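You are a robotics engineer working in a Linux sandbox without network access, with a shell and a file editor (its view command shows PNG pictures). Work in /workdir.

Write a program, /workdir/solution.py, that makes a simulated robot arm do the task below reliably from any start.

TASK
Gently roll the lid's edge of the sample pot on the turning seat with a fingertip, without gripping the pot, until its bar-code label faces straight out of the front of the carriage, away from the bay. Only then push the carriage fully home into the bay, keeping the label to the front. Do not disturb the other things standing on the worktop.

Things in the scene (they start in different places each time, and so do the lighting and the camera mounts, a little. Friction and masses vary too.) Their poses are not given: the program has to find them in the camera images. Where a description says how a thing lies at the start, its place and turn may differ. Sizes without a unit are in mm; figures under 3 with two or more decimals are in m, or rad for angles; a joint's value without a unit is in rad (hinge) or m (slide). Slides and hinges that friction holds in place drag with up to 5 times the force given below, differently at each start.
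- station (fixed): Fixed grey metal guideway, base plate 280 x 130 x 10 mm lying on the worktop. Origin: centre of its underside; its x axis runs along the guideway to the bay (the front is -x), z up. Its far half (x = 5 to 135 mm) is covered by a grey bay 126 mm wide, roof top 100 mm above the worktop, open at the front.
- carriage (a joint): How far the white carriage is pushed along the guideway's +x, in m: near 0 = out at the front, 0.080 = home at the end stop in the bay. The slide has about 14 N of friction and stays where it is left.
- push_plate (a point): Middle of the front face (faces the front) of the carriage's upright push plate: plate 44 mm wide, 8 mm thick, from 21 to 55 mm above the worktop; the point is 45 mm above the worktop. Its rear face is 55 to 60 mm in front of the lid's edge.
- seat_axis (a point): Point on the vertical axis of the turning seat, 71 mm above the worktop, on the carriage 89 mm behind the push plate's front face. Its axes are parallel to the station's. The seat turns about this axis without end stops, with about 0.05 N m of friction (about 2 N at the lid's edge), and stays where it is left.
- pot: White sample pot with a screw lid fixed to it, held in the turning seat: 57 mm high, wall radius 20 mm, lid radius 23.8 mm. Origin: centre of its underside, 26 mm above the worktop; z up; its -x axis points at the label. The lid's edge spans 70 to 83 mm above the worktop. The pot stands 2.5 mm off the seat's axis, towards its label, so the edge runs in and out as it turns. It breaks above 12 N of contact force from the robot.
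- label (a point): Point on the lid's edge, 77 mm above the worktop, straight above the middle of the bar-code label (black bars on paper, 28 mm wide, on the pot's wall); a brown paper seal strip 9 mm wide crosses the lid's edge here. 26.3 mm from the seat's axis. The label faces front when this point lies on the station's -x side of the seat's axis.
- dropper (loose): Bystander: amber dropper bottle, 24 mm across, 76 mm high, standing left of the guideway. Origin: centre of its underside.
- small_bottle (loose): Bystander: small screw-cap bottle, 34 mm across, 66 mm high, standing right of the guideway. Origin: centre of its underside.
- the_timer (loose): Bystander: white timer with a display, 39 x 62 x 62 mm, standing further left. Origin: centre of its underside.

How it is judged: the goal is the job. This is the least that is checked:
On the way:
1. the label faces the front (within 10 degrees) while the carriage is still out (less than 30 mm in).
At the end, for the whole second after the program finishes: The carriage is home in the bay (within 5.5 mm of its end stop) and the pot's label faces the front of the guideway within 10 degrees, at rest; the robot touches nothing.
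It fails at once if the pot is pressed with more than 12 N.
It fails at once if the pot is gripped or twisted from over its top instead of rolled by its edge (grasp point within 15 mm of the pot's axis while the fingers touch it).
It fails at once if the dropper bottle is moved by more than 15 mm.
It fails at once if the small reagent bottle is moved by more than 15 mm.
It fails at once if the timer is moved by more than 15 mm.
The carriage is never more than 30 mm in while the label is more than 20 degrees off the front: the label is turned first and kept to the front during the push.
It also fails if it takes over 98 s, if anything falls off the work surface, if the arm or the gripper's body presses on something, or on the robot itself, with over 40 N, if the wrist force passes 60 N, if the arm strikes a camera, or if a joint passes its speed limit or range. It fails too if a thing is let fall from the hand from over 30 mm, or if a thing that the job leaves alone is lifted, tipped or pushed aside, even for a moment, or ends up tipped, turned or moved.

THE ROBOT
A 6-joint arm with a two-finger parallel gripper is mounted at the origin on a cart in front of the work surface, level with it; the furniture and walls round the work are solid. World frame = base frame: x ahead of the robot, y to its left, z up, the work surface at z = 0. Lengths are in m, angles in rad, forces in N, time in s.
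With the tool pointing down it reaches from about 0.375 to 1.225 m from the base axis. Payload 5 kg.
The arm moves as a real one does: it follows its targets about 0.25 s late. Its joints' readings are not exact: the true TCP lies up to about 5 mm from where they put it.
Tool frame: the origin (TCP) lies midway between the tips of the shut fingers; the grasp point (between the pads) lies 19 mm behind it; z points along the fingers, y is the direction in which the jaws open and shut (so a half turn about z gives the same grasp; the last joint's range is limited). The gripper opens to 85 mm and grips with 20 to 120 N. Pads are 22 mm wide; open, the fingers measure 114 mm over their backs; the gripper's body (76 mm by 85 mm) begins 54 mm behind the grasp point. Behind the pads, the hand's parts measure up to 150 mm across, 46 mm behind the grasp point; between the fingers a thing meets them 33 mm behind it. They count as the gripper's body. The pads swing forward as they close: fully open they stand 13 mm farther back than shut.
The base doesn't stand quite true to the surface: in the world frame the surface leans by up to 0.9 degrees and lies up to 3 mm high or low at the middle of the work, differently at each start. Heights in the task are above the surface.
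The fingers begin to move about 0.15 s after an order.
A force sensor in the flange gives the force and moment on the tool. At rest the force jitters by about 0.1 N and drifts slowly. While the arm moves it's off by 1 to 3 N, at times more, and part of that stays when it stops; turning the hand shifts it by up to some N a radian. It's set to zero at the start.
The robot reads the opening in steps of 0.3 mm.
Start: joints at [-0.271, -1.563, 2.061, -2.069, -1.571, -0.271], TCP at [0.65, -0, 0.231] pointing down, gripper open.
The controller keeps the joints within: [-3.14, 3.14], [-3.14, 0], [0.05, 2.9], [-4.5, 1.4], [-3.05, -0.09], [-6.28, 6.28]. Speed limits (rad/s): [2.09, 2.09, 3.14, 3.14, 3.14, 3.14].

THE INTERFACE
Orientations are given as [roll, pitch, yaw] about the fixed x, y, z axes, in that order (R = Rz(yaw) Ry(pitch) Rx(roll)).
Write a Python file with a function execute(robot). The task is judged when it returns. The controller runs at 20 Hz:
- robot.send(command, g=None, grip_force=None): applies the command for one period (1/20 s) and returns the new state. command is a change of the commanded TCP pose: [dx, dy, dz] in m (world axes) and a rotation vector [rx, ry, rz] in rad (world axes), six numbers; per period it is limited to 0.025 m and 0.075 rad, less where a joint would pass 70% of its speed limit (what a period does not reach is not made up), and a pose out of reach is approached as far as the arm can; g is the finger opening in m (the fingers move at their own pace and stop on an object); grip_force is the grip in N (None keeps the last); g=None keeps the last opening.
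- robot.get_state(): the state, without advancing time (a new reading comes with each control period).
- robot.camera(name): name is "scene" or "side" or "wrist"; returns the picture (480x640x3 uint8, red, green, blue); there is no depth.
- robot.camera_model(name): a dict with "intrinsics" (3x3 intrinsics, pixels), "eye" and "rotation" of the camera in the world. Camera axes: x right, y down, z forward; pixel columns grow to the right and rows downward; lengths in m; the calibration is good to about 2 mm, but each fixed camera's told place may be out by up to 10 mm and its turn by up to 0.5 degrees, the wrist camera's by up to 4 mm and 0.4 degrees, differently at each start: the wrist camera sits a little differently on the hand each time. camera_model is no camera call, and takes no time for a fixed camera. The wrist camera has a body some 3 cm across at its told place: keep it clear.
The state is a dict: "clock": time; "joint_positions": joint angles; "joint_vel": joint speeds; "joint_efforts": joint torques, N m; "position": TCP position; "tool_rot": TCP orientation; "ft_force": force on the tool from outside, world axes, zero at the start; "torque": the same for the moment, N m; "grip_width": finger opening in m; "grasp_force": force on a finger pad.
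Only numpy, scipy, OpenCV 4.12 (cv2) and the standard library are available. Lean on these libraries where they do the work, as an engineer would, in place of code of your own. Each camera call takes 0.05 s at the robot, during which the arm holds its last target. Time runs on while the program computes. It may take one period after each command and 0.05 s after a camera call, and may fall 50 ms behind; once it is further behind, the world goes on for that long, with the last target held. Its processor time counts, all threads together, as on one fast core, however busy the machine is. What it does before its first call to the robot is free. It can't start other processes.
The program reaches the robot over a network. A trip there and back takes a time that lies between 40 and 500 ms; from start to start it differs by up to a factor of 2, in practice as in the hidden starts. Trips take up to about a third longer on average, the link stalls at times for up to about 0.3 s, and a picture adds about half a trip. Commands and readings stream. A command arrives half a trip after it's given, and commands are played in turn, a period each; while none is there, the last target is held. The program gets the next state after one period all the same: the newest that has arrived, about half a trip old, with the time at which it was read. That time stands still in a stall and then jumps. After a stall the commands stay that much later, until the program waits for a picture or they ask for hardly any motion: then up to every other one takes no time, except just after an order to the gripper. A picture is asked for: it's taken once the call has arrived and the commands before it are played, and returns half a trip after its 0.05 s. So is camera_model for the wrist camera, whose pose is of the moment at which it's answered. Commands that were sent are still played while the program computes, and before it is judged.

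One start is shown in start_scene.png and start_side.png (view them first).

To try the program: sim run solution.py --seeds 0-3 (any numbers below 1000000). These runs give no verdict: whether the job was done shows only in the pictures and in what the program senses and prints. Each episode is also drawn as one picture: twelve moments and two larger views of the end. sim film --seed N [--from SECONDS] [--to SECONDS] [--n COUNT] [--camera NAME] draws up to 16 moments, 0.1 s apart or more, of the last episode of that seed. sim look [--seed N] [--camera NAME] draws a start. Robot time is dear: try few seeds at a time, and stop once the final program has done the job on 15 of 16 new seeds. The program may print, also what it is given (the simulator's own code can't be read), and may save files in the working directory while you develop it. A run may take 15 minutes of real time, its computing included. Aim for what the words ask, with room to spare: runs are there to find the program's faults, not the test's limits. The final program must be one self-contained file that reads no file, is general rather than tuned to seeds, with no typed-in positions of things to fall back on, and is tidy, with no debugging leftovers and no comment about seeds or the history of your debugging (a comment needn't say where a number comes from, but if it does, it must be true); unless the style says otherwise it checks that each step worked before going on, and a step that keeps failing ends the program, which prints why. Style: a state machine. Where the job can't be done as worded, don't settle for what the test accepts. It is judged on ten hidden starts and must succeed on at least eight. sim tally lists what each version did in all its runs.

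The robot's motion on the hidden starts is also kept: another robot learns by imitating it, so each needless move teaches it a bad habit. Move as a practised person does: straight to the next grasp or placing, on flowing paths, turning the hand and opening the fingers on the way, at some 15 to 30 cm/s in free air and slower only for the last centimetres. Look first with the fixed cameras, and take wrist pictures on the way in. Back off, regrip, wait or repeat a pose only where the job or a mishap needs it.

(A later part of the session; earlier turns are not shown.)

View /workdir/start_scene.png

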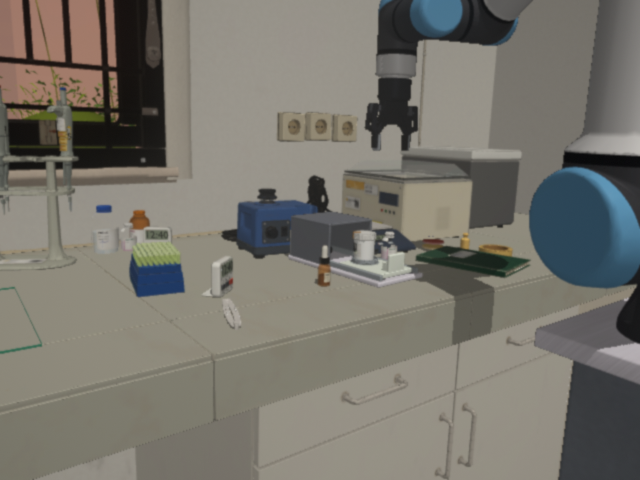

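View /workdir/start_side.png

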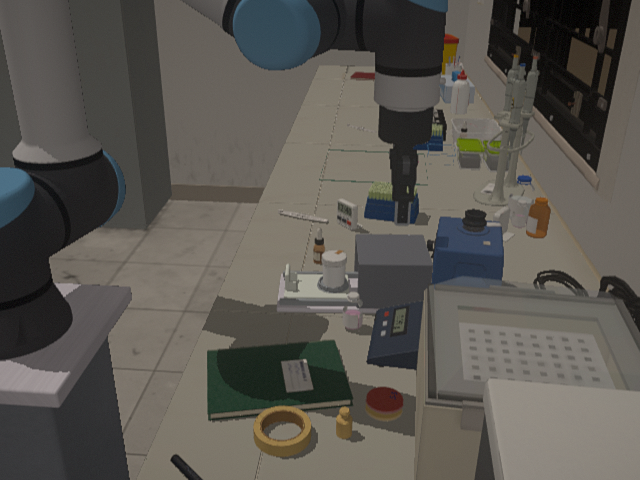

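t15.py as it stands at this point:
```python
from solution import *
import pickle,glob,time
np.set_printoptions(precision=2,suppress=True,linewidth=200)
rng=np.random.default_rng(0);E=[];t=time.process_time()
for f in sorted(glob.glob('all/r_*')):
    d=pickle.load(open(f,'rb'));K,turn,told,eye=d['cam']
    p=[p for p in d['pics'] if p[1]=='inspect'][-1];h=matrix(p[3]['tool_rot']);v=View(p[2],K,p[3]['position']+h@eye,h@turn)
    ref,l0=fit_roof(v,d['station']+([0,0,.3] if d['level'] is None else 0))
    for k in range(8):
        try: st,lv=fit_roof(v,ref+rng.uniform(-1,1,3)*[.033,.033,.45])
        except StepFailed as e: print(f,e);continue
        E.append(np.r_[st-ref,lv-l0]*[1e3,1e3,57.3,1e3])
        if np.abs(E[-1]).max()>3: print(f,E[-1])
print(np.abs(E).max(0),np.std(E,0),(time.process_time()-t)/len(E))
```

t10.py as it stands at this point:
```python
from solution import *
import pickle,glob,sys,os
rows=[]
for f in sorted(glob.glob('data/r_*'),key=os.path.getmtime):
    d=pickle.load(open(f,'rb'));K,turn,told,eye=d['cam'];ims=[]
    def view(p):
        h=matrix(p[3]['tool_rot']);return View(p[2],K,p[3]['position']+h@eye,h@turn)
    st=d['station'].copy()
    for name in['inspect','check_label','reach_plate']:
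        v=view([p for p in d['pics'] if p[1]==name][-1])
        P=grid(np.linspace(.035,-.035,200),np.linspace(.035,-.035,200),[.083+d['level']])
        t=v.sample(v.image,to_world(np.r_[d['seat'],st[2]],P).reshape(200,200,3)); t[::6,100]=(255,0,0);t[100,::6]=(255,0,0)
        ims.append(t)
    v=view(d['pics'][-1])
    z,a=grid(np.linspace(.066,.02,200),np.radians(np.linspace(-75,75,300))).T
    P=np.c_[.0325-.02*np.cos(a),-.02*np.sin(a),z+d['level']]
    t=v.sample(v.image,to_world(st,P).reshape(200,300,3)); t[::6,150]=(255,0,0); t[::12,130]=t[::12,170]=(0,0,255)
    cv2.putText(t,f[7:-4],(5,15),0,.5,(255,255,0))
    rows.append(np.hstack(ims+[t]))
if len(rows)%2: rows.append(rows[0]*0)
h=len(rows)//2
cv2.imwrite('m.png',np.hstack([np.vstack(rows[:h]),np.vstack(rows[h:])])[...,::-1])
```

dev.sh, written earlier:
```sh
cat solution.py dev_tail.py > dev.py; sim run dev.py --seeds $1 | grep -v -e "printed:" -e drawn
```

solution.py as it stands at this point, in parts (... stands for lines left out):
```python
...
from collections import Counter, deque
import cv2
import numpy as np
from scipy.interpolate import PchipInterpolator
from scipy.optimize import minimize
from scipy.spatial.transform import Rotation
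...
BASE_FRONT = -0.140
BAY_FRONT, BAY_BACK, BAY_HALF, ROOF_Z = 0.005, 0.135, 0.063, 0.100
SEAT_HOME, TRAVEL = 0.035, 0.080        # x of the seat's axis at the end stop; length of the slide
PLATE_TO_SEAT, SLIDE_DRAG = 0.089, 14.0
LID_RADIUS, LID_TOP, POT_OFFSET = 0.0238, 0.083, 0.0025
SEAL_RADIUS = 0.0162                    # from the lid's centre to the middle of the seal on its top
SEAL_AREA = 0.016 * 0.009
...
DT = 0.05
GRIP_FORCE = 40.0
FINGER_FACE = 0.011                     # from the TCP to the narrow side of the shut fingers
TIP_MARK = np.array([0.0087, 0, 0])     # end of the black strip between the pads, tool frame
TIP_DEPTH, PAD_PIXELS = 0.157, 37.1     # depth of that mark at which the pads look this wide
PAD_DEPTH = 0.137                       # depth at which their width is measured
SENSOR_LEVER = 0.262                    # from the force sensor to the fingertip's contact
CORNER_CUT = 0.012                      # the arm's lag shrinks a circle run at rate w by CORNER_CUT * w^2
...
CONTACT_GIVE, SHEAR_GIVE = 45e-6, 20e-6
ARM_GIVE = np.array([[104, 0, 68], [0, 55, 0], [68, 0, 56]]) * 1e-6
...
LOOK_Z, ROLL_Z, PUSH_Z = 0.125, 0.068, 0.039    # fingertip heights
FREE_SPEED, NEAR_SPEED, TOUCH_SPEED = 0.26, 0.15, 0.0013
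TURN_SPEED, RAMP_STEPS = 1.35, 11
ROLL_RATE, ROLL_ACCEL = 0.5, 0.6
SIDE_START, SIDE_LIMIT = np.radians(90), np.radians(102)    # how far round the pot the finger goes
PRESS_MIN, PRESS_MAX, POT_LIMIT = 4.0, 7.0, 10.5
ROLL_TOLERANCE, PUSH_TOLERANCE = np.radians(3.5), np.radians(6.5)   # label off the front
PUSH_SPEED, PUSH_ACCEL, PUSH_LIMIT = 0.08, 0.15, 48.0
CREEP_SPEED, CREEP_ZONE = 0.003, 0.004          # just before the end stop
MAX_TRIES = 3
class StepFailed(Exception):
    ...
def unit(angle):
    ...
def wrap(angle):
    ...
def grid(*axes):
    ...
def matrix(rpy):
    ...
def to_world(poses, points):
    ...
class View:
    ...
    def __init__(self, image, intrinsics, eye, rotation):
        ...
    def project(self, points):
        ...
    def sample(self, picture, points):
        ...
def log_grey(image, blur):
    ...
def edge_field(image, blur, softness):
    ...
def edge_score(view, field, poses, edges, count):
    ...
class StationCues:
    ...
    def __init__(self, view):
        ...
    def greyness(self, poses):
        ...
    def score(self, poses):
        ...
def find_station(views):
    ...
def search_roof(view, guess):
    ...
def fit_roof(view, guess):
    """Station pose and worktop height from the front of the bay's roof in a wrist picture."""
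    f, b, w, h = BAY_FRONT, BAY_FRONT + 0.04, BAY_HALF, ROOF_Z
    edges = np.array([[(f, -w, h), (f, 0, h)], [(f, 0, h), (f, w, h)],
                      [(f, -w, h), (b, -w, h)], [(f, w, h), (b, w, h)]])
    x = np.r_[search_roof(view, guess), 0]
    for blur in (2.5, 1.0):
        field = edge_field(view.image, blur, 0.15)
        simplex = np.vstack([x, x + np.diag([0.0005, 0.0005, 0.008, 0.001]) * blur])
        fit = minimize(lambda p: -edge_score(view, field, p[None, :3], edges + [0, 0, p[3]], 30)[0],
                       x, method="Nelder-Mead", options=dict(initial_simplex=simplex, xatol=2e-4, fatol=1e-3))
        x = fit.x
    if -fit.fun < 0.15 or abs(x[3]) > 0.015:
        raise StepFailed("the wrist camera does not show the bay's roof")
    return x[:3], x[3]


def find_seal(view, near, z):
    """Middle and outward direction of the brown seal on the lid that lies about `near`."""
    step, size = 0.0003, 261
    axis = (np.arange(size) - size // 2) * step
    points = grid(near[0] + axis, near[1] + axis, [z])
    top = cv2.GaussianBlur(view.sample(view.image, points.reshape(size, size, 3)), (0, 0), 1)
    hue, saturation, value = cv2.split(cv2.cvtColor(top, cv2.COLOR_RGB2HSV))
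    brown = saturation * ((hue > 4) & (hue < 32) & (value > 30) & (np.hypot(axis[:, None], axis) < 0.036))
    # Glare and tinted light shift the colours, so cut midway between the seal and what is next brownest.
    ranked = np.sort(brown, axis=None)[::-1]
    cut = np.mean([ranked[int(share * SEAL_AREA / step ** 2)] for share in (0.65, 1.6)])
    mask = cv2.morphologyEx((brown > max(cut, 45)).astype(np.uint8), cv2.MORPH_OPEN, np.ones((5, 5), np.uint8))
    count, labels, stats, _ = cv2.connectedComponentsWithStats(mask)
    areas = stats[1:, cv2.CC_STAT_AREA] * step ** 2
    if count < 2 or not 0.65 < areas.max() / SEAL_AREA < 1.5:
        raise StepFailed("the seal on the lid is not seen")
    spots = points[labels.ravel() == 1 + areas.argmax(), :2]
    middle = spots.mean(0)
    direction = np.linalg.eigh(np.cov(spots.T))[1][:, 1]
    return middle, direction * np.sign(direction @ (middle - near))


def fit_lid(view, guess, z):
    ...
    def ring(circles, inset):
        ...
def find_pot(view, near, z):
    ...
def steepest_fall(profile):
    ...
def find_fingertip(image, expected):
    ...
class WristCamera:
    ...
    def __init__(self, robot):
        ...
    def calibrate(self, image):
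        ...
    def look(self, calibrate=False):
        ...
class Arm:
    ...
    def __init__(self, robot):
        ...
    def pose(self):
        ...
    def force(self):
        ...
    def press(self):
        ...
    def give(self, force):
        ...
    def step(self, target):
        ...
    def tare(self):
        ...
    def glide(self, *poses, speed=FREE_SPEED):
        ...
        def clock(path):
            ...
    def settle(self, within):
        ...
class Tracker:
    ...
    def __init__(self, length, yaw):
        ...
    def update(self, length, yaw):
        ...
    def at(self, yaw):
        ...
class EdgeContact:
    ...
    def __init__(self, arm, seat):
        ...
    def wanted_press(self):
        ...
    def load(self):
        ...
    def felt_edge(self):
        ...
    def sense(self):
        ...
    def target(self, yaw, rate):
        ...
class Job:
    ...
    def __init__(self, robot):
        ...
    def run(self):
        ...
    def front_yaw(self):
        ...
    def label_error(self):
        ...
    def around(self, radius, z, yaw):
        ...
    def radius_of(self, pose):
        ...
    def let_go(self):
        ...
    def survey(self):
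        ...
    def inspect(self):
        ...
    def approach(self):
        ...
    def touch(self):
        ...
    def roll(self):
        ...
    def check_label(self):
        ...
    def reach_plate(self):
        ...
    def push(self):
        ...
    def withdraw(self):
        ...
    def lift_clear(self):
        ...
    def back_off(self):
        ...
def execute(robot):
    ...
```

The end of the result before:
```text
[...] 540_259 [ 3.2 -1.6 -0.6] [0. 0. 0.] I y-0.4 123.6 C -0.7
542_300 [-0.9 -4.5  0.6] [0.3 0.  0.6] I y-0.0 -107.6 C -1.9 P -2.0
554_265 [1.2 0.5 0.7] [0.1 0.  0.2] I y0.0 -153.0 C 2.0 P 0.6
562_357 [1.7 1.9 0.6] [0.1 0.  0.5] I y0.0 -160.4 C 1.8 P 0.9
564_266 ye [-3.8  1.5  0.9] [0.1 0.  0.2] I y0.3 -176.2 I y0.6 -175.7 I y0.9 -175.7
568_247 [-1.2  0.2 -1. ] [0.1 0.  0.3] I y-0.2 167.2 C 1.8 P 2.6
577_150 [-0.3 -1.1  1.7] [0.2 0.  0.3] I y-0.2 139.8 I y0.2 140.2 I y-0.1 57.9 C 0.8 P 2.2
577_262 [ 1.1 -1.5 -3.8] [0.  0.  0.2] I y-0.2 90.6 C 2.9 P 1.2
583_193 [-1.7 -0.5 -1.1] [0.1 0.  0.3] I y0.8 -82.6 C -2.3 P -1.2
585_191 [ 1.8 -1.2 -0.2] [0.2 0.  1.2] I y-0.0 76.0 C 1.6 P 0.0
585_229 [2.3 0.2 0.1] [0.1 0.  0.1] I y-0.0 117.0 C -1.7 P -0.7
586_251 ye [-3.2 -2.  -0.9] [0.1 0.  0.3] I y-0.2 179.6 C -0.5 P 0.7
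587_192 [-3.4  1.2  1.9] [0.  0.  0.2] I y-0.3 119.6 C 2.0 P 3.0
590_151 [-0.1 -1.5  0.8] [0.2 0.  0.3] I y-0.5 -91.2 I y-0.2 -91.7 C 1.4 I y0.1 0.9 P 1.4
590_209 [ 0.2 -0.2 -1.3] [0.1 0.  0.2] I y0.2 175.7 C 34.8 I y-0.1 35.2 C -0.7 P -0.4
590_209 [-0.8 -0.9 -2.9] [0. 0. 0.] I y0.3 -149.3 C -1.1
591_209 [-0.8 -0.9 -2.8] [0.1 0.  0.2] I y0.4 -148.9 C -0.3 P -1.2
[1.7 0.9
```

```bash
cd /workdir; python3 - <<'E'
s=open('solution.py').read()
def between(a,b,new):
    global s
    i=s.index(a);j=s.index(b,i);s=s[:i]+new+s[j:]
between("    x = np.r_[search_roof","def find_seal",'''    shift = np.arange(-4, 5) * 0.001
    poses = search_roof(view, guess) + grid(shift, shift, [0])
    levels = np.arange(-5, 6) * 0.002
    field = edge_field(view.image, 2.0, 0.15)
    scores = np.array([edge_score(view, field, poses, edges + [0, 0, level], 30) for level in levels])
    level, pose = np.unravel_index(scores.argmax(), scores.shape)
    x = np.r_[poses[pose], levels[level]]
    for field in (field, edge_field(view.image, 1.0, 0.15)):
        simplex = np.vstack([x, x + np.diag([0.0005, 0.0005, 0.01, 0.001])])
        fit = minimize(lambda p: -edge_score(view, field, p[None, :3], edges + [0, 0, p[3]], 30)[0],
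                       x, method="Nelder-Mead", options=dict(initial_simplex=simplex, xatol=2e-4, fatol=1e-3))
        x = fit.x
    if -fit.fun < 0.15 or abs(x[3]) > 0.015:
        raise StepFailed("the wrist camera does not show the bay's roof")
    return x[:3], x[3]


''')
open('solution.py','w').write(s)
E
python3 t15.py; python3 t14.py | cut -c1-8,42- | awk '{printf "%s | ", $0; if(NR%2==0) print ""}' | sed 's/\[[^]]*\]//g'
for sg in 1 -1; do cat > fault_tail.py <<E

_fp=find_pot; _n=Counter()
def find_pot(*a):
    _n[0]+=1; seat,b=_fp(*a)
    return (seat+[$sg*0.0025,0] if _n[0]==1 else seat),b
E
cat solution.py fault_tail.py dev_tail.py > fault.py; sim run fault.py --seeds 201 | grep -v drawn; done; bash dev.sh 207
```

```text
all/r_585_191_old.pkl [-0.23 -2.15  0.36  5.7 ]
all/r_585_191_old.pkl [-0.16 -2.1   0.23  5.86]
all/r_585_191_old.pkl [-0.06 -1.26  0.29  3.36]
all/r_585_191_old.pkl [-0.08 -1.18  0.26  3.32]
all/r_585_191_old.pkl [ 2.07 -1.89 -0.02  5.72]
all/r_585_191_old.pkl [ 2.09 -1.89  0.03  5.73]
all/r_587_192_data.pkl [-0.25 -1.12 -0.17  3.2 ]
all/r_587_192_data.pkl [-0.25 -1.1  -0.18  3.17]
all/r_587_192_data.pkl [-0.25 -1.12 -0.17  3.22]
all/r_587_192_data.pkl [-0.27 -1.15 -0.2   3.27]
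all/r_587_192_data.pkl [-0.25 -1.11 -0.19  3.2 ]
all/r_587_192_data.pkl [-0.25 -1.14 -0.16  3.27]
all/r_587_192_data.pkl [-0.25 -1.14 -0.17  3.25]
[2.29 2.15 1.02 5.86] [0.52 0.39 0.29 1.03] 0.07095172116826923
496_223 ye   I y0.0 87.9 C 1.5 P 0.6 | 496_248   I y-0.2 156.4 C -3.0 P -1.7 | 
498_258 ye   I y-0.4 -83.0 C 5.8 C 1.1 P 1.1 | 510_276   I y0.1 62.5 C 1.1 P 0.3 | 
512_283   I y0.2 -164.6 C -0.4 P -0.4 | 517_351   I y-0.9 -107.1 C -2.7 P -3.5 | 
526_311 ye   I y0.0 -174.8 C 4.7 C 1.4 P 0.1 | 528_202 ye   I y0.4 78.3 C -0.6 | 
535_195   I y0.1 -92.0 C -1.1 P -0.9 | 540_259   I y-0.3 123.8 C -0.8 | 
542_300   I y-0.2 -107.9 C -1.8 P -1.5 | 554_265   I y0.0 -153.0 C 2.0 P 0.6 | 
562_357   I y0.1 -160.3 C 1.9 P 0.9 | 564_266 ye   I y0.3 -176.5 I y0.6 -175.7 I y0.8 -175.8 | 
568_247   I y-0.2 167.2 C 1.6 P 2.5 | 577_150   I y-0.6 140.0 I y0.1 140.1 I y-0.2 57.5 C 0.9 P 1.9 | 
577_262   I y-0.2 90.6 C 2.9 P 1.4 | 583_193   I y0.8 -82.6 C -2.3 P -0.9 | 
585_191   I y-0.1 76.1 C 1.5 P 0.3 | 585_229   I y-0.0 117.0 C -1.7 P -0.7 | 
586_251 ye   I y-0.2 179.6 C -0.4 P 0.7 | 587_192   I y0.7 119.2 C 2.1 P 2.7 | 
590_151   I y-0.5 -91.2 I y-0.2 -91.6 C 1.5 I y-0.3 0.6 P 1.4 | 590_209   I y0.2 175.7 C 35.2 I y0.5 35.8 C -0.1 P 0.3 | 
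590_209   I y0.3 -149.1 C -1.1 | 591_209   I y0.4 -148.9 C -0.4 P -1.0 | 
[2.5 1.2 | seed 201: ran (23.59 s, 0.21 s of it while the program computed)
  peaks (forces smoothed over 0.04 s; joint_speed as a share of its limit): {'wrist_N': 25.83, 'joint_speed': 0.44}
  printed:
    Done: carriage at its end stop, label 2.1 degrees off the front.
    key 590_210 yaw 2.1 level -0.0011 eye [ 0.2 -0.2 -1.3] label [173.9, 1.5] seat shift [array([-2.2,  0.4])]
    inspect@0.5 approach@2.7 touch@4.6 roll@5.5 reach_plate@14.7 push@16.9 withdraw@20.9
    roll N med 4.2 max 8.4 p5 1.3  T med 2.6 max 3.2  |F| max 8.9
    push N med 14.1 max 20.7 seat start -0.0336 end 0.0364
1 run
seed 201: ran (31.83 s, 0.27 s of it while the program computed)
  peaks (forces smoothed over 0.04 s; joint_speed as a share of its limit): {'wrist_N': 27.13, 'joint_speed': 0.44}
  printed:
    Trying again after 'check_label': the lid has slipped too much for one stroke
    Done: carriage at its end stop, label 0.3 degrees off the front.
    key 590_209 yaw 1.8 level -0.0012 eye [ 0.2 -0.1 -1. ] label [173.9, 31.7, 32.4, 0.0] seat shift [array([3.1, 0.4]), array([ 2.5, -0.3]), array([2.5, 0.3])]
    inspect@0.5 approach@2.7 touch@4.6 roll@5.6 lift_clear@14.3 inspect@15.7 approach@17.9 touch@19.2 roll@21.4 reach_plate@23.8 push@25.2 withdraw@29.2
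    roll N med 4.3 max 5.7 p5 0.0  T med 2.6 max 2.9  |F| max 7.0
    push N med 14.1 max 21.9 seat start -0.0389 end 0.0361
1 run
seed 207: ran (23.26 s, 0.19 s of it while the program computed)
  peaks (forces smoothed over 0.04 s; joint_speed as a share of its limit): {'wrist_N': 29.94, 'joint_speed': 0.44}
    Done: carriage at its end stop, label 2.7 degrees off the front.
    key 537_246 yaw 1.1 level 0.0021 eye [-3.7  1.5  0.5] label [-175.9, -1.6] seat shift [array([-0. ,  0.9])]
    inspect@0.6 approach@3.2 touch@5.2 roll@6.9 reach_plate@14.5 push@16.9 withdraw@20.5
    roll N med 4.5 max 5.6 p5 3.2  T med 3.0 max 3.2  |F| max 6.5
    push N med 14.1 max 19.9 seat start -0.0363 end 0.0344
1 run
```

```bash
cd /workdir; cp solution.py keep.py; for sft in 0.3 0.6; do sed "s/, 0.15)/, $sft)/g; s/-fit.fun < 0.15/-fit.fun < 0.0/" keep.py > solution.py; echo $sft; python3 t15.py; done; cp keep.py solution.py; grep -n ", 0.15)" solution.py
```

```text
0.3
all/r_583_193_data.pkl [-0.47 -3.24  0.11  8.43]
all/r_583_193_data.pkl [-0.49 -3.15 -0.06  8.4 ]
all/r_583_193_data.pkl [-0.46 -3.24  0.09  8.45]
all/r_583_193_data.pkl [-0.5  -3.15 -0.05  8.39]
all/r_585_191_old.pkl [-0.15 -2.01  0.1   5.85]
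all/r_585_191_old.pkl [-0.13 -1.69  0.31  4.44]
all/r_585_191_old.pkl [-0.14 -2.06  0.13  5.85]
all/r_585_191_old.pkl [-0.13 -2.08  0.17  5.84]
all/r_585_191_old.pkl [-0.14 -2.01  0.08  5.78]
all/r_585_191_old.pkl [-0.11 -2.    0.12  5.87]
all/r_585_191_old.pkl [-0.16 -2.03  0.11  5.93]
all/r_585_191_old.pkl [-0.17 -2.03  0.1   5.86]
all/r_587_192_data.pkl [-0.29 -1.2  -0.16  3.4 ]
all/r_587_192_data.pkl [-0.3  -1.23 -0.16  3.54]
all/r_587_192_data.pkl [-0.31 -1.25 -0.13  3.53]
all/r_587_192_data.pkl [-0.3  -1.22 -0.16  3.6 ]
all/r_587_192_data.pkl [-0.3  -1.24 -0.12  3.51]
all/r_587_192_data.pkl [-0.29 -1.17 -0.17  3.43]
all/r_587_192_data.pkl [-0.29 -1.21 -0.16  3.51]
[1.69 3.24 1.43 8.45] [0.33 0.62 0.27 1.66] 0.06580515159615384
0.6
all/r_583_193_data.pkl [ 0.49  3.16  0.06 -8.36]
all/r_587_192_data.pkl [-0.3  -1.26 -0.16  3.57]
all/r_587_192_data.pkl [-0.32 -1.26 -0.15  3.56]
all/r_587_192_data.pkl [-0.25 -1.35  0.06  3.61]
all/r_587_192_data.pkl [-0.29 -1.24 -0.18  3.49]
all/r_587_192_data.pkl [-0.33 -1.25 -0.17  3.57]
all/r_587_192_data.pkl [-0.32 -1.26 -0.16  3.54]
all/r_587_192_data.pkl [-0.31 -1.2  -0.21  3.56]
[1.65 3.16 1.37 8.36] [0.3  0.34 0.26 0.87] 0.06982645916346154
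202:    field = edge_field(view.image, 2.0, 0.15)
206:    for field in (field, edge_field(view.image, 1.0, 0.15)):
```

```bash
cd /workdir; cat > t18.py <<'E'
from solution import *
import pickle
ims=[]
for k in('585_191_old','587_192_data','583_193_data'):
    d=pickle.load(open('all/r_%s.pkl'%k,'rb'));K,turn,told,eye=d['cam']
    p=[p for p in d['pics'] if p[1]=='inspect'][-1];h=matrix(p[3]['tool_rot']);v=View(p[2],K,p[3]['position']+h@eye,h@turn)
    st,lv=fit_roof(v,d['station']);print(lv,d['level'])
    G=grid(np.linspace(.055,-.005,480),np.linspace(.08,-.08,1280),[.1+lv])
    t=v.sample(p[2],to_world(st,G).reshape(480,1280,3))
    for r in range(0,400,20): t[r:r+4,136]=t[r:r+4,1143]=(255,0,0)
    ims.append(np.hstack([t[:,:280],t[:,-280:]]))
cv2.imwrite('m.png',np.hstack(ims)[...,::-1])
E
python3 t18.py
```

View /workdir/m.png

```text
0.0032803263046365387 0.0033048794403223317
0.0014805264566247953 0.0014778793620229685
-0.0008225363708218344 -0.0009418020344716641
```

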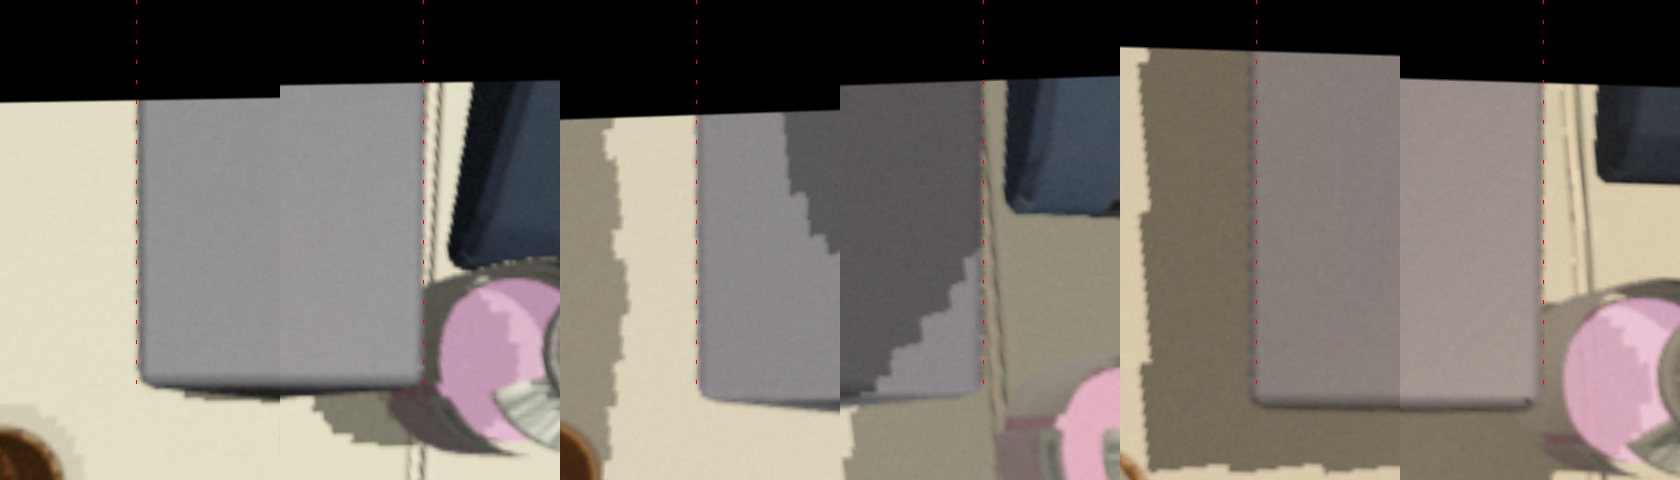

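```bash
cd /workdir; python3 - <<'E'
s=open('solution.py').read()
def rep(a,b):
    global s
    assert s.count(a)==1,a
    s=s.replace(a,b)
rep("""    shift = np.arange(-4, 5) * 0.001
""","""    # The roof is plain just inside its sides, which tells them from the edges of things beside the bay.
    inside = np.array([[(f, y, h), (b, y, h)] for gap in (0.002, 0.0035, 0.005, 0.0065) for y in (gap - w, w - gap)])
    shift = np.arange(-4, 5) * 0.001
""")
rep("""    scores = np.array([edge_score(view, field, poses, edges + [0, 0, level], 30) for level in levels])
""","""    scores = np.array([edge_score(view, field, poses, edges + [0, 0, level], 30)
                       - 2 * edge_score(view, field, poses, inside + [0, 0, level], 12) for level in levels])
""")
open('solution.py','w').write(s)
E
python3 t15.py; python3 t14.py | cut -c1-8,42- | awk '{printf "%s | ", $0; if(NR%2==0) print ""}' | sed 's/\[[^]]*\]//g'; awk 'length>120' solution.py
mv data/r_* old/; md5sum solution.py; bash dev.sh 300-303;  bash dev.sh 304-307; python3 t10.py
```

View /workdir/m.png

```text
[2.29 0.79 1.26 2.07] [0.53 0.28 0.34 0.56] 0.0685370061201923
496_223 ye   I y0.2 87.8 C 1.7 P 0.7 | 496_248   I y0.5 156.9 C -1.9 P -0.7 | 
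498_258 ye   I y-0.4 -83.0 C 5.8 C 1.1 P 1.1 | 510_276   I y-1.0 62.4 C 1.0 P 1.1 | 
512_283   I y0.2 -164.9 C -0.4 P -0.6 | 517_351   I y-1.0 -107.1 C -2.6 P -3.5 | 
526_311 ye   I y0.0 -174.8 C 4.7 C 1.4 P 0.1 | 528_202 ye   I y0.4 78.3 C -0.6 | 
535_195   I y0.1 -92.0 C -1.1 P -0.9 | 540_259   I y1.2 123.1 C -0.7 | 
542_300   I y-0.2 -107.9 C -1.8 P -1.5 | 554_265   I y0.0 -153.0 C 2.0 P 0.6 | 
562_357   I y0.1 -160.3 C 1.9 P 0.9 | 564_266 ye   I y0.3 -176.5 I y1.5 -175.0 I y0.8 -176.0 | 
568_247   I y-0.2 167.2 C 1.6 P 2.5 | 577_150   I y-0.6 140.0 I y-0.6 140.2 I y-0.1 57.6 C 0.8 P 2.2 | 
577_262   I y-0.2 90.6 C 2.9 P 1.4 | 583_193   I y0.8 -82.6 C -2.3 P -0.9 | 
585_191   I y0.1 76.0 C 1.6 P 0.8 | 585_229   I y0.0 117.2 C -1.6 P -1.0 | 
586_251 ye   I y0.9 179.7 C 0.3 P 1.4 | 587_192   I y-2.6 119.2 C 2.1 P 2.7 | 
590_151   I y-0.5 -91.3 I y-0.2 -91.7 C 1.4 I y-0.3 0.6 P 1.4 | 590_209   I y0.2 175.6 C 35.3 I y0.6 35.6 C 0.1 P -1.0 | 
590_209   I y0.2 -149.2 C -1.4 | 591_209   I y0.4 -148.8 C -0.4 P -1.0 | 
[1.6 4.2 | b72e8d6bf58f93aaabe1d267947b5e6c  solution.py
seed 300: ran (19.42 s, 0.23 s of it while the program computed)
  peaks (forces smoothed over 0.04 s; joint_speed as a share of its limit): {'wrist_N': 29.2, 'joint_speed': 0.44}
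    Done: carriage at its end stop, label 0.7 degrees off the front.
    key 524_241 yaw -6.8 level 0.0025 eye [ 1.6 -3.  -0.5] label [96.7, 0.1] seat shift [array([-0.2,  0.3])]
    inspect@0.6 approach@3.2 touch@5.1 roll@6.5 reach_plate@11.2 push@12.8 withdraw@16.6
    roll N med 3.8 max 5.6 p5 3.4  T med 2.1 max 2.2  |F| max 6.0
    push N med 14.1 max 20.5 seat start -0.0352 end 0.0358
seed 301: ran (19.17 s, 0.23 s of it while the program computed)
  peaks (forces smoothed over 0.04 s; joint_speed as a share of its limit): {'wrist_N': 29.83, 'joint_speed': 0.44}
    Done: carriage at its end stop, label 1.3 degrees off the front.
    key 523_274 yaw 10.0 level -0.0013 eye [ 1.7 -0.1 -1.3] label [123.4, 0.3] seat shift [array([-0.1, -0.3])]
    inspect@0.6 approach@3.1 touch@5.0 roll@6.3 reach_plate@11.8 push@13.4 withdraw@16.5
    roll N med 3.7 max 4.9 p5 3.3  T med 2.3 max 2.4  |F| max 5.5
    push N med 14.2 max 23.0 seat start -0.0357 end 0.0335
seed 302: ran (21.16 s, 0.23 s of it while the program computed)
  peaks (forces smoothed over 0.04 s; joint_speed as a share of its limit): {'wrist_N': 31.33, 'joint_speed': 0.44}
    Done: carriage at its end stop, label 0.5 degrees off the front.
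    key 557_250 yaw 0.7 level 0.0032 eye [ 4.2 -1.2 -1.1] label [-117.1, -0.2] seat shift [array([-0.3, -0.2])]
    inspect@0.7 approach@3.4 touch@5.4 roll@7.2 reach_plate@12.7 push@14.4 withdraw@18.3
    roll N med 3.6 max 6.0 p5 2.9  T med 2.2 max 2.5  |F| max 6.8
    push N med 14.1 max 22.1 seat start -0.0421 end 0.0357
seed 303: ran (18.81 s, 0.23 s of it while the program computed)
  peaks (forces smoothed over 0.04 s; joint_speed as a share of its limit): {'wrist_N': 31.07, 'joint_speed': 0.45}
    Done: carriage at its end stop, label 0.7 degrees off the front.
    key 546_197 yaw -6.4 level 0.0007 eye [-1.9 -3.1 -0.2] label [-80.4, -1.3] seat shift [array([-0.6,  0.1])]
    inspect@0.7 approach@3.1 touch@4.9 roll@6.6 reach_plate@10.9 push@12.5 withdraw@16.0
    roll N med 3.9 max 5.7 p5 3.2  T med 2.2 max 2.3  |F| max 6.4
    push N med 14.2 max 20.8 seat start -0.0358 end 0.0345
4 run
seed 304: ran (19.86 s, 0.23 s of it while the program computed)
  peaks (forces smoothed over 0.04 s; joint_speed as a share of its limit): {'wrist_N': 33.26, 'joint_speed': 0.44}
    Done: carriage at its end stop, label 0.5 degrees off the front.
    key 529_227 yaw 2.6 level 0.0013 eye [-2.6  1.4 -2. ] label [109.3, 1.0] seat shift [array([-0.1, -0. ])]
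    inspect@0.7 approach@3.4 touch@5.4 roll@6.6 reach_plate@11.9 push@13.5 withdraw@17.0
    roll N med 3.8 max 5.1 p5 3.3  T med 2.1 max 2.3  |F| max 5.6
    push N med 14.2 max 22.1 seat start -0.0435 end 0.0342
seed 305: ran (21.4 s, 0.26 s of it while the program computed)
  peaks (forces smoothed over 0.04 s; joint_speed as a share of its limit): {'wrist_N': 25.56, 'joint_speed': 0.43}
    Done: carriage at its end stop, label 4.1 degrees off the front.
    key 547_204 yaw 0.7 level -0.0022 eye [-0.7 -2.1 -1.7] label [150.1, 2.4] seat shift [array([ 0.2, -0.3])]
    inspect@0.6 approach@3.0 touch@4.9 roll@6.5 reach_plate@13.2 push@15.0 withdraw@18.8
    roll N med 4.2 max 5.2 p5 3.4  T med 2.5 max 2.7  |F| max 5.8
    push N med 14.2 max 20.0 seat start -0.0447 end 0.0351
seed 306: ran (19.14 s, 0.22 s of it while the program computed)
  peaks (forces smoothed over 0.04 s; joint_speed as a share of its limit): {'wrist_N': 29.1, 'joint_speed': 0.42}
    Done: carriage at its end stop, label 0.8 degrees off the front.
    key 553_242 yaw 8.3 level 0.0031 eye [ 1.6 -2.3 -0.9] label [93.2, 0.8] seat shift [array([-0.3,  0.1])]
    inspect@0.6 approach@3.3 touch@5.3 roll@6.5 reach_plate@11.3 push@12.8 withdraw@16.4
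    roll N med 4.0 max 4.5 p5 3.5  T med 2.1 max 2.2  |F| max 5.0
    push N med 14.1 max 20.9 seat start -0.0338 end 0.0347
seed 307: ran (19.23 s, 0.21 s of it while the program computed)
  peaks (forces smoothed over 0.04 s; joint_speed as a share of its limit): {'wrist_N': 26.38, 'joint_speed': 0.46}
    Done: carriage at its end stop, label 0.7 degrees off the front.
    key 486_237 yaw -10.3 level -0.0002 eye [-2.4 -5.1 -0.3] label [-92.4, -1.5] seat shift [array([-0.3, -0. ])]
    inspect@0.5 approach@3.4 touch@5.3 roll@6.8 reach_plate@11.2 push@12.7 withdraw@16.6
    roll N med 3.9 max 4.7 p5 3.5  T med 2.1 max 2.2  |F| max 5.6
    push N med 14.2 max 21.0 seat start -0.0371 end 0.0354
4 run
```

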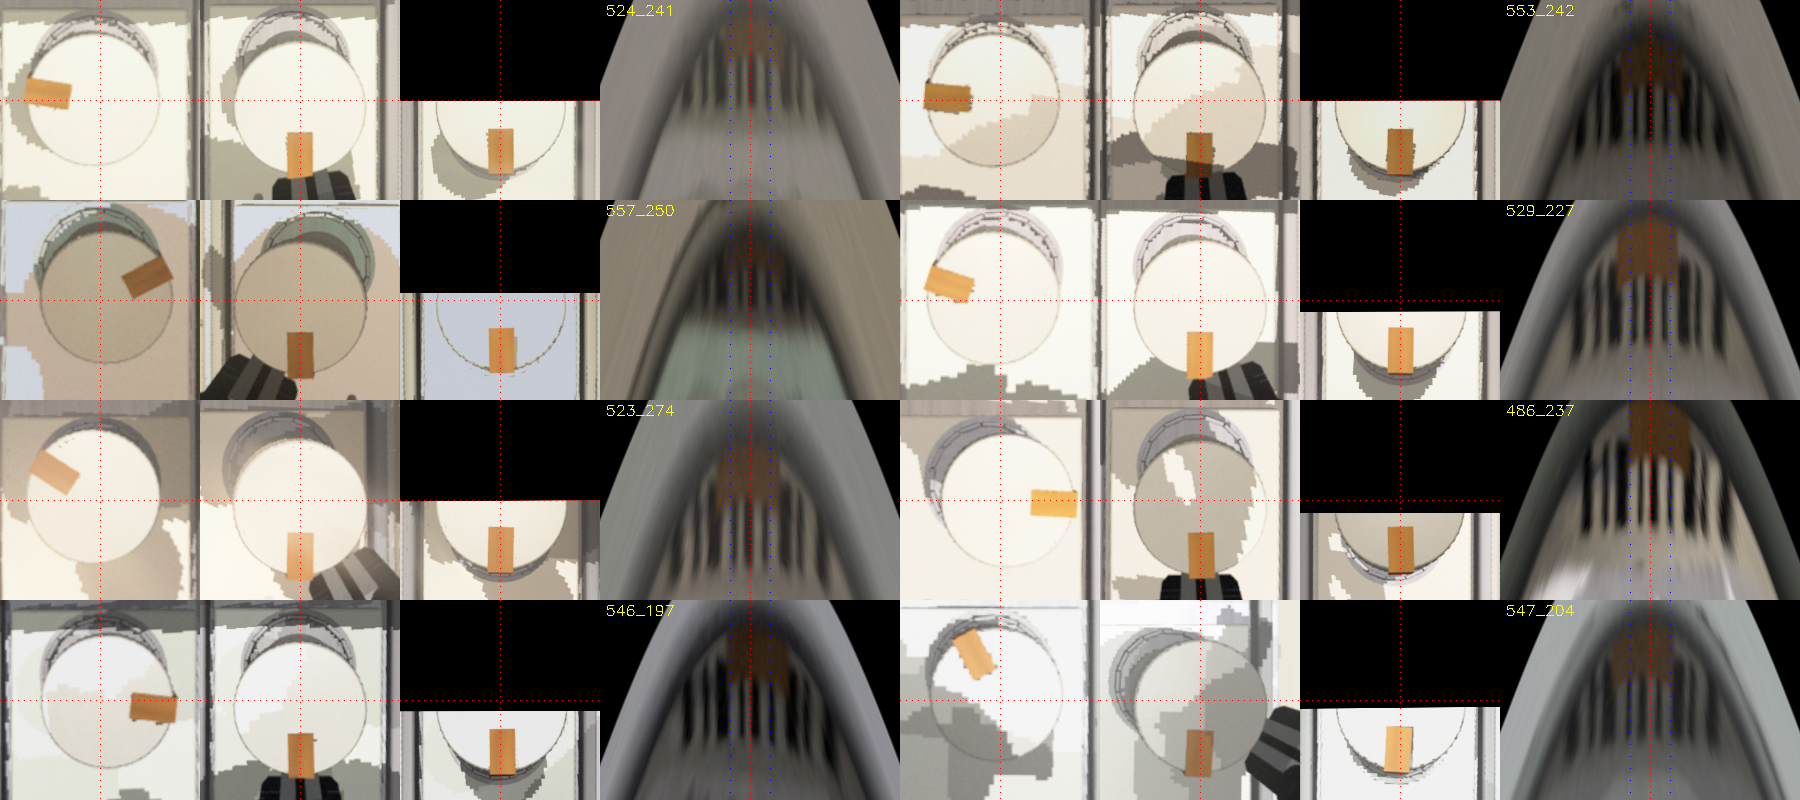

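```bash
cd /workdir; for f in data/r_*; do cp $f all/$(basename $f .pkl)_n.pkl; done
cat > t19.py <<'E'
import pickle,glob,numpy as np,sys
src=open('solution.py').read()
old="- 2 * edge_score(view, field, poses, inside + [0, 0, level], 12)"
new="- K * np.maximum(edge_score(view, field, poses, inside + [0, 0, level], 12) - M, 0)"
G={'K':0,'M':0};exec(src.replace(old,new),G);globals().update({k:G[k] for k in('View','matrix','find_pot','to_world','unit','StepFailed')})
S=[]
for f in sorted(glob.glob('all/r_*')):
    d=pickle.load(open(f,'rb'));K,turn,told,eye=d['cam']
    for p in [p for p in d['pics'] if p[1]=='inspect']:
        h=matrix(p[3]['tool_rot']);S.append((f[6:13],View(p[2],K,p[3]['position']+h@eye,h@turn),d['station']+([0,0,.3] if d['level'] is None else 0)))
G['K'],G['M']=eval(sys.argv[1]);rng=np.random.default_rng(0);Y=[];bad=[]
for n,v,ref in S:
    for k in range(5):
        try:
            st,lv=G['fit_roof'](v,ref+rng.uniform(-1,1,3)*[.02,.02,.15]);seat,b=find_pot(v,to_world(st,(-.04,0,0))[0,0,:2],.083+lv)
            Y.append((seat-st[:2])@unit(st[2]+np.pi/2)*1e3)
            if abs(Y[-1])>1.5:bad.append(n)
        except StepFailed: bad.append(n+'!')
print(sys.argv[1],len(Y),'rms %.2f max %.1f'%(np.sqrt(np.mean(np.square(Y))),np.abs(Y).max()),bad)
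E
for a in 0,0 2,-9 2,0 1,0; do python3 t19.py $a & done; wait; for a in 2,.03 4,.04 .5,0 2,.05; do python3 t19.py $a & done; wait
```

```text
2,-9 205 rms 0.65 max 4.2 ['526_311', '547_204', '564_266', '564_266', '587_192']
1,0 205 rms 0.41 max 1.6 ['564_266']
0,0 205 rms 0.46 max 1.7 ['564_266', '585_191', '585_191', '585_191']
2,0 205 rms 0.44 max 1.6 ['564_266']
.5,0 205 rms 0.41 max 1.6 ['564_266']
2,.03 205 rms 0.40 max 1.6 ['564_266']
4,.04 205 rms 0.39 max 1.6 ['564_266']
2,.05 205 rms 0.40 max 1.6 ['564_266']
```

```bash
cd /workdir; python3 - <<'E'
s=open('solution.py').read()
a=s.index("    scores = np.array([edge_score(view, field, poses, edges + [0, 0, level], 30)");b=s.index("    level, pose = np.unravel")
s=s[:a]+"""    scores = np.array([edge_score(view, field, poses, edges + [0, 0, level], 30)
                       - edge_score(view, field, poses, inside + [0, 0, level], 12).clip(0) for level in levels])
"""+s[b:]
open('solution.py','w').write(s)
E
sed -n '50,/^class Tracker/p' solution.py; awk 'length>120' solution.py
```

```text
MAX_TRIES = 3


class StepFailed(Exception):
    """A step did not have the result it should have."""


def unit(angle):
    return np.array([np.cos(angle), np.sin(angle)])


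def wrap(angle):
    return (angle + np.pi) % (2 * np.pi) - np.pi


def grid(*axes):
    return np.stack(np.meshgrid(*axes, indexing="ij"), -1).reshape(-1, len(axes))


def matrix(rpy):
    return Rotation.from_euler("xyz", rpy).as_matrix()


def to_world(poses, points):
    """Station-frame points (m, 3) placed at each pose (n, [x, y, yaw]), as (n, m, 3)."""
    x, y, yaw = np.atleast_2d(poses).T[:, :, None]
    px, py, pz = np.reshape(points, (-1, 3)).T
    c, s = np.cos(yaw), np.sin(yaw)
    return np.stack([x + c * px - s * py, y + s * px + c * py, pz + 0 * x], -1)


# ---------------------------------------------------------------- vision

class View:
    """A picture with the camera that took it."""

    def __init__(self, image, intrinsics, eye, rotation):
        self.image, self.eye, self.rotation = image, np.asarray(eye), rotation
        self.focal, self.centre = intrinsics[0, 0], intrinsics[:2, 2]

    def project(self, points):
        local = (points - self.eye) @ self.rotation
        return (local[..., :2] / local[..., 2:] * self.focal + self.centre).astype(np.float32)

    def sample(self, picture, points):
        return cv2.remap(picture, self.project(points), None, cv2.INTER_LINEAR)


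def log_grey(image, blur):
    grey = cv2.cvtColor(image, cv2.COLOR_RGB2GRAY).astype(np.float32)
    return cv2.GaussianBlur(np.log(grey + 20), (0, 0), blur)


def edge_field(image, blur, softness):
    """Brightness gradient, squashed so that faint and strong edges count much alike."""
    level = log_grey(image, blur)
    gx, gy = (cv2.Sobel(level, -1, *order, scale=blur / 8) for order in ((1, 0), (0, 1)))
    size = cv2.magnitude(gx, gy) + softness
    return cv2.merge([gx / size, gy / size])


def edge_score(view, field, poses, edges, count):
    """For each station pose, how well the model's edges lie along edges in the picture."""
    t = ((np.arange(count) + 0.5) / count)[:, None]
    pixels = view.project(to_world(poses, edges[:, :1] * (1 - t) + edges[:, 1:] * t))
    slope = cv2.remap(field, pixels, None, cv2.INTER_LINEAR).reshape(len(poses), len(edges), count, 2)
    pixels = pixels.reshape(slope.shape)
    run = pixels[:, :, -1:] - pixels[:, :, :1]
    run /= np.linalg.norm(run, axis=-1, keepdims=True)
    across = slope[..., 0] * run[..., 1] - slope[..., 1] * run[..., 0]
    along = slope[..., 0] * run[..., 0] + slope[..., 1] * run[..., 1]
    return (np.abs(across) - np.abs(along)).mean((1, 2))


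class StationCues:
    """Scores station poses in a fixed camera by the outline and the bay's plain grey wall."""

    def __init__(self, view):
        f, b, w, h = BAY_FRONT, BAY_BACK, np.sign(view.eye[1]) * BAY_HALF, ROOF_Z
        self.view = view
        self.field = edge_field(view.image, 2.5, 0.03)
        self.edges = np.array([
            [(f, -w, h), (b, -w, h)], [(f, w, h), (b, w, h)],
            [(f, -w, h), (f, w, h)], [(b, -w, h), (b, w, h)],
            [(f, w, 0.015), (f, w, h)], [(b, w, 0.015), (b, w, h)], [(f, w, 0.01), (b, w, 0.01)],
            [(BASE_FRONT, w, 0.005), (0, w, 0.005)], [(BASE_FRONT, -w, 0.005), (BASE_FRONT, w, 0.005)]])
        self.wall = grid(np.linspace(f + 0.02, b - 0.02, 4), [w], [0.035, 0.06, 0.085])
        _, saturation, value = cv2.split(cv2.cvtColor(cv2.blur(view.image, (3, 3)), cv2.COLOR_RGB2HSV))
        rough = cv2.morphologyEx(value, cv2.MORPH_GRADIENT, np.ones((3, 3), np.uint8))
        dark = (value > 20) & (value < np.percentile(value, 60))
        self.grey = (dark & (saturation < 70) & (rough < 8)).astype(np.float32)

    def greyness(self, poses):
        return self.view.sample(self.grey, to_world(poses, self.wall)).mean(1)

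    def score(self, poses):
        return edge_score(self.view, self.field, poses, self.edges, 6) + 0.3 * self.greyness(poses)


def find_station(views):
    """Rough station pose [x, y, yaw] from the fixed cameras, searched over the worktop."""
    cues = [StationCues(view) for view in views]
    places = grid(np.arange(0.35, 0.95, 0.01), np.arange(-0.55, 0.55, 0.01), [0.0])
    places = places[np.argsort(-np.min([c.greyness(places) for c in cues], 0))[:600]]
    poses = (places[:, None] + grid([0], [0], np.radians(np.arange(-30, 31, 5)))).reshape(-1, 3)
    best = poses[np.mean([c.score(poses) for c in cues], 0).argmax()]

    # The cameras' told poses disagree a little, so each has its own place; they share only the yaw.
    steps, yaws = np.arange(-10, 11) * 0.005, np.radians(np.arange(-28, 29, 4))
    poses = grid(yaws, best[0] + steps, best[1] + steps)[:, [1, 2, 0]]
    scores = np.array([c.score(poses) for c in cues]).reshape(len(cues), len(yaws), -1)
    by_yaw = scores.max(2).mean(0)
    if by_yaw.max() < 0.4:
        raise StepFailed("the fixed cameras do not show the station")
    k = by_yaw.argmax()
    places = poses.reshape(len(yaws), -1, 3)[k, scores[:, k].argmax(1), :2]
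    sights = [place - view.eye[:2] for place, view in zip(places, views)]
    weights = [np.eye(2) - 0.85 * np.outer(s, s) / (s @ s) for s in sights]    # a camera judges range poorly
    return np.r_[np.linalg.solve(sum(weights), sum(w @ p for w, p in zip(weights, places))), yaws[k]]


def search_roof(view, guess):
    """The station pose near a guess at which a plain roof ends in a front edge and two side edges."""
    reach, depth, half = 50, 36, round(BAY_HALF * 1000)     # mm, one to a pixel of the top view
    xs, ys = np.arange(-reach, reach + depth + 1), np.arange(-reach - half - 1, reach + half + 2)
    points = grid(BAY_FRONT + xs / 1000, ys / 1000, [ROOF_Z])
    grey = log_grey(view.image, 1.5)
    found = []
    for yaw in guess[2] + np.radians(np.arange(-30, 31, 2)):
        pose = np.r_[guess[:2], yaw]
        pixels = view.project(to_world(pose, points).reshape(len(xs), len(ys), 3))
        gx, gy = np.gradient(cv2.remap(grey, pixels, None, cv2.INTER_LINEAR, borderMode=cv2.BORDER_REPLICATE))
        size = cv2.magnitude(gx, gy)
        crosswise = (np.abs(gx) - np.abs(gy)) / (size + 0.03)
        front = cv2.blur(crosswise, (2 * half, 2))
        sides = cv2.blur(-crosswise, (2, depth), anchor=(-1, 0))
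        clutter = cv2.blur(size / (size + 0.03), (2 * half - 8, depth - 4), anchor=(-1, 0))
        score = front + (np.roll(sides, half, 1) + np.roll(sides, -half, 1)) / 2 - 2 * np.roll(clutter, -4, 0)
        _, best, _, (column, row) = cv2.minMaxLoc(score[:-depth, half + 1:-half - 1])
        shift = [xs[row] / 1000, ys[column + half + 1] / 1000, 0]
        found.append((best, np.r_[to_world(pose, shift)[0, 0, :2], yaw]))
    return max(found, key=lambda item: item[0])[1]


def fit_roof(view, guess):
    """Station pose and worktop height from the front of the bay's roof in a wrist picture."""
    f, b, w, h = BAY_FRONT, BAY_FRONT + 0.04, BAY_HALF, ROOF_Z
    edges = np.array([[(f, -w, h), (f, 0, h)], [(f, 0, h), (f, w, h)],
                      [(f, -w, h), (b, -w, h)], [(f, w, h), (b, w, h)]])
    # The roof is plain just inside its sides, which tells them from the edges of things beside the bay.
    inside = np.array([[(f, y, h), (b, y, h)] for gap in (0.002, 0.0035, 0.005, 0.0065) for y in (gap - w, w - gap)])
    shift = np.arange(-4, 5) * 0.001
    poses = search_roof(view, guess) + grid(shift, shift, [0])
    levels = np.arange(-5, 6) * 0.002
    field = edge_field(view.image, 2.0, 0.15)
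    scores = np.array([edge_score(view, field, poses, edges + [0, 0, level], 30)
                       - edge_score(view, field, poses, inside + [0, 0, level], 12).clip(0) for level in levels])
    level, pose = np.unravel_index(scores.argmax(), scores.shape)
    x = np.r_[poses[pose], levels[level]]
    for field in (field, edge_field(view.image, 1.0, 0.15)):
        simplex = np.vstack([x, x + np.diag([0.0005, 0.0005, 0.01, 0.001])])
        fit = minimize(lambda p: -edge_score(view, field, p[None, :3], edges + [0, 0, p[3]], 30)[0],
                       x, method="Nelder-Mead", options=dict(initial_simplex=simplex, xatol=2e-4, fatol=1e-3))
        x = fit.x
    if -fit.fun < 0.15 or abs(x[3]) > 0.015:
        raise StepFailed("the wrist camera does not show the bay's roof")
    return x[:3], x[3]


def find_seal(view, near, z):
    """Middle and outward direction of the brown seal on the lid that lies about `near`."""
    step, size = 0.0003, 261
    axis = (np.arange(size) - size // 2) * step
    points = grid(near[0] + axis, near[1] + axis, [z])
    top = cv2.GaussianBlur(view.sample(view.image, points.reshape(size, size, 3)), (0, 0), 1)
    hue, saturation, value = cv2.split(cv2.cvtColor(top, cv2.COLOR_RGB2HSV))
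    brown = saturation * ((hue > 4) & (hue < 32) & (value > 30) & (np.hypot(axis[:, None], axis) < 0.036))
    # Glare and tinted light shift the colours, so cut midway between the seal and what is next brownest.
    ranked = np.sort(brown, axis=None)[::-1]
    cut = np.mean([ranked[int(share * SEAL_AREA / step ** 2)] for share in (0.65, 1.6)])
    mask = cv2.morphologyEx((brown > max(cut, 45)).astype(np.uint8), cv2.MORPH_OPEN, np.ones((5, 5), np.uint8))
    count, labels, stats, _ = cv2.connectedComponentsWithStats(mask)
    areas = stats[1:, cv2.CC_STAT_AREA] * step ** 2
    if count < 2 or not 0.65 < areas.max() / SEAL_AREA < 1.5:
        raise StepFailed("the seal on the lid is not seen")
    spots = points[labels.ravel() == 1 + areas.argmax(), :2]
    middle = spots.mean(0)
    direction = np.linalg.eigh(np.cov(spots.T))[1][:, 1]
    return middle, direction * np.sign(direction @ (middle - near))


def fit_lid(view, guess, z):
    """Centre of the lid's top, from the slight darkening at its rim."""
    grey = log_grey(view.image, 0.6)
    rays = unit(np.linspace(0, 2 * np.pi, 72, endpoint=False)).T

    def ring(circles, inset):
        xy = circles[:, None, :2] + (circles[:, None, 2:] - inset) * rays
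        return view.sample(grey, np.dstack([xy, np.full(xy.shape[:2], z)]))

    best = np.r_[guess, LID_RADIUS - 0.0004]
    for step, shifts, sizes in ((0.0005, 5, 1), (0.00015, 3, 3)):
        shift = np.arange(-shifts, shifts + 1)
        circles = best + grid(shift, shift, np.arange(-sizes, sizes + 1)) * step
        inner, near, rim = (ring(circles, inset) for inset in (0.0018, 0.001, 0.0))
        drop = np.maximum(near - rim - np.abs(inner - near), 0)
        scores = (drop / (drop + 0.03)).mean(1)
        best = circles[scores.argmax()]
    if scores.max() < 0.25:
        raise StepFailed("the lid's rim is not seen")
    return best[:2]


def find_pot(view, near, z):
    """The seat's axis and the bearing of the label."""
    seal, direction = find_seal(view, near, z)
    lid = fit_lid(view, seal - SEAL_RADIUS * direction, z)
    outward = (seal - lid) / np.linalg.norm(seal - lid) + direction
    bearing = np.arctan2(outward[1], outward[0])
    return lid - POT_OFFSET * unit(bearing), bearing


def steepest_fall(profile):
    """Where a brightness profile falls most steeply, to a fraction of a pixel."""
    fall = np.pad(np.maximum(-np.diff(profile), 0), 2)
    peak = fall.argmax()
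    return peak - 1.5 + fall[peak - 2:peak + 3] @ np.arange(-2, 3) / (fall[peak - 2:peak + 3].sum() + 1e-6)


def find_fingertip(image, expected):
    """Pixel at the end of the black strip between the shut pads, and the pads' width in pixels."""
    grey = image.mean(2, dtype=np.float32)
    u, v = np.round(expected).astype(int) + [0, 22]     # a row that always crosses the strip
    band = cv2.blur(grey[v - 6:v + 7], (7, 1)).mean(0)
    columns = np.arange(u - 18, u + 19)
    ridge = np.minimum(band[columns - 8], band[columns + 8]) - band[columns]
    u = columns[ridge.argmax()]
    strip = grey[:, u - 2:u + 3].mean(1)
    rows = np.arange(v, v - 45, -1)
    ends = rows[strip[rows - 2] - strip[rows] > 0.45 * ridge.max()]
    if ridge.max() < 12 or len(ends) == 0:
        raise StepFailed("the fingertips are not seen")
    row = ends[0] - 4 + steepest_fall(strip[ends[0] - 4:ends[0] + 2])
    across = cv2.getRectSubPix(grey, (17, 7), (float(u), float(row + 6))).mean(0)
    column = u + (steepest_fall(across[:9]) - steepest_fall(across[:7:-1])) / 2
    across = cv2.getRectSubPix(grey, (53, 21), (float(column), float(row + 25))).mean(0)
    width = sum(12 + steepest_fall(half[12:]) for half in (across[26:], across[26::-1]))
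    return np.array([column, row]), width


class WristCamera:
    """The wrist camera, with its place on the hand corrected by the sight of the fingertips."""

    def __init__(self, robot):
        model, state = robot.camera_model("wrist"), robot.get_state()
        hand = matrix(state["tool_rot"])
        self.robot, self.intrinsics = robot, model["intrinsics"]
        self.turn = hand.T @ matrix(model["rotation"])
        self.told_eye = self.eye = hand.T @ (model["eye"] - state["position"])

    def calibrate(self, image):
        told = View(image, self.intrinsics, self.told_eye, self.turn)
        tip, width = find_fingertip(image, told.project(TIP_MARK))
        depth = TIP_DEPTH + PAD_DEPTH * (PAD_PIXELS / width - 1)
        eye = TIP_MARK - self.turn @ np.r_[(tip - told.centre) / told.focal, 1] * depth
        if not np.linalg.norm(eye - self.told_eye) < 0.009:
            raise StepFailed("the fingertips are not where the wrist camera should see them")
        self.eye = eye

    def look(self, calibrate=False):
        image, state = self.robot.camera("wrist"), self.robot.get_state()
        if calibrate:
            self.calibrate(image)
        hand = matrix(state["tool_rot"])
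        return View(image, self.intrinsics, state["position"] + hand @ self.eye, hand @ self.turn)


# ---------------------------------------------------------------- motion

class Arm:
    """The hand, pointing down with its fingers shut. Poses are [x, y, z, yaw]."""

    def __init__(self, robot):
        self.robot, self.state = robot, robot.get_state()
        self.target = self.pose
        self.fresh = True               # False while the link stalls
        self.readings = deque(maxlen=8)
        self.bias = np.zeros(3)

    @property
    def pose(self):
        return np.r_[self.state["position"], self.state["tool_rot"][2]]

    @property
    def force(self):
        """Force on the fingertip, world axes."""
        return self.readings[-1] - self.bias

    @property
    def press(self):
        """Normal force on the two pads together."""
        return 2 * self.state["grasp_force"]

    def give(self, force):
        """How far a force on the fingertip bends the arm away from its target."""
        axes = matrix([0, 0, np.arctan2(self.target[1], self.target[0])])
        return axes @ ARM_GIVE @ axes.T @ force

    def step(self, target):
        change, clock = target - self.target, self.state["clock"]
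        self.state = self.robot.send(np.r_[change[:3], 0, 0, change[3]], g=0.0, grip_force=GRIP_FORCE)
        self.target = np.array(target)
        self.fresh = self.state["clock"] > clock
        # Level forces are taken from the moment, which drifts far less as the hand turns.
        moment = self.state["torque"] / SENSOR_LEVER
        self.readings.append(np.array([-moment[1], moment[0], self.state["ft_force"][2]]))

    def tare(self):
        self.bias = np.median(self.readings, 0)

    def glide(self, *poses, speed=FREE_SPEED):
        """One smooth move through the poses, from rest to rest."""
        def clock(path):
            legs = np.diff(path, axis=0)
            times = np.maximum(np.linalg.norm(legs[:, :3], axis=1) / speed, np.abs(legs[:, 3]) / TURN_SPEED)
            return np.r_[0, np.cumsum(times + 1e-6)]

        knots = np.vstack([self.target, *poses])
        path = PchipInterpolator(clock(knots), knots)(np.linspace(0, clock(knots)[-1], 200))
        times = clock(path)
        pace = np.convolve(np.ones(int(np.ceil(times[-1] / DT))), np.hanning(RAMP_STEPS + 2)[1:-1])
        for pose in PchipInterpolator(times, path)(np.cumsum(pace) / pace.sum() * times[-1]):
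            self.step(pose)

    def settle(self, within):
        for _ in range(40):
            if np.linalg.norm((self.pose - self.target) * [1, 1, 1, 0.04]) < within:
                return
            self.step(self.target)
        raise StepFailed("the arm does not reach its target")


class Tracker:
```

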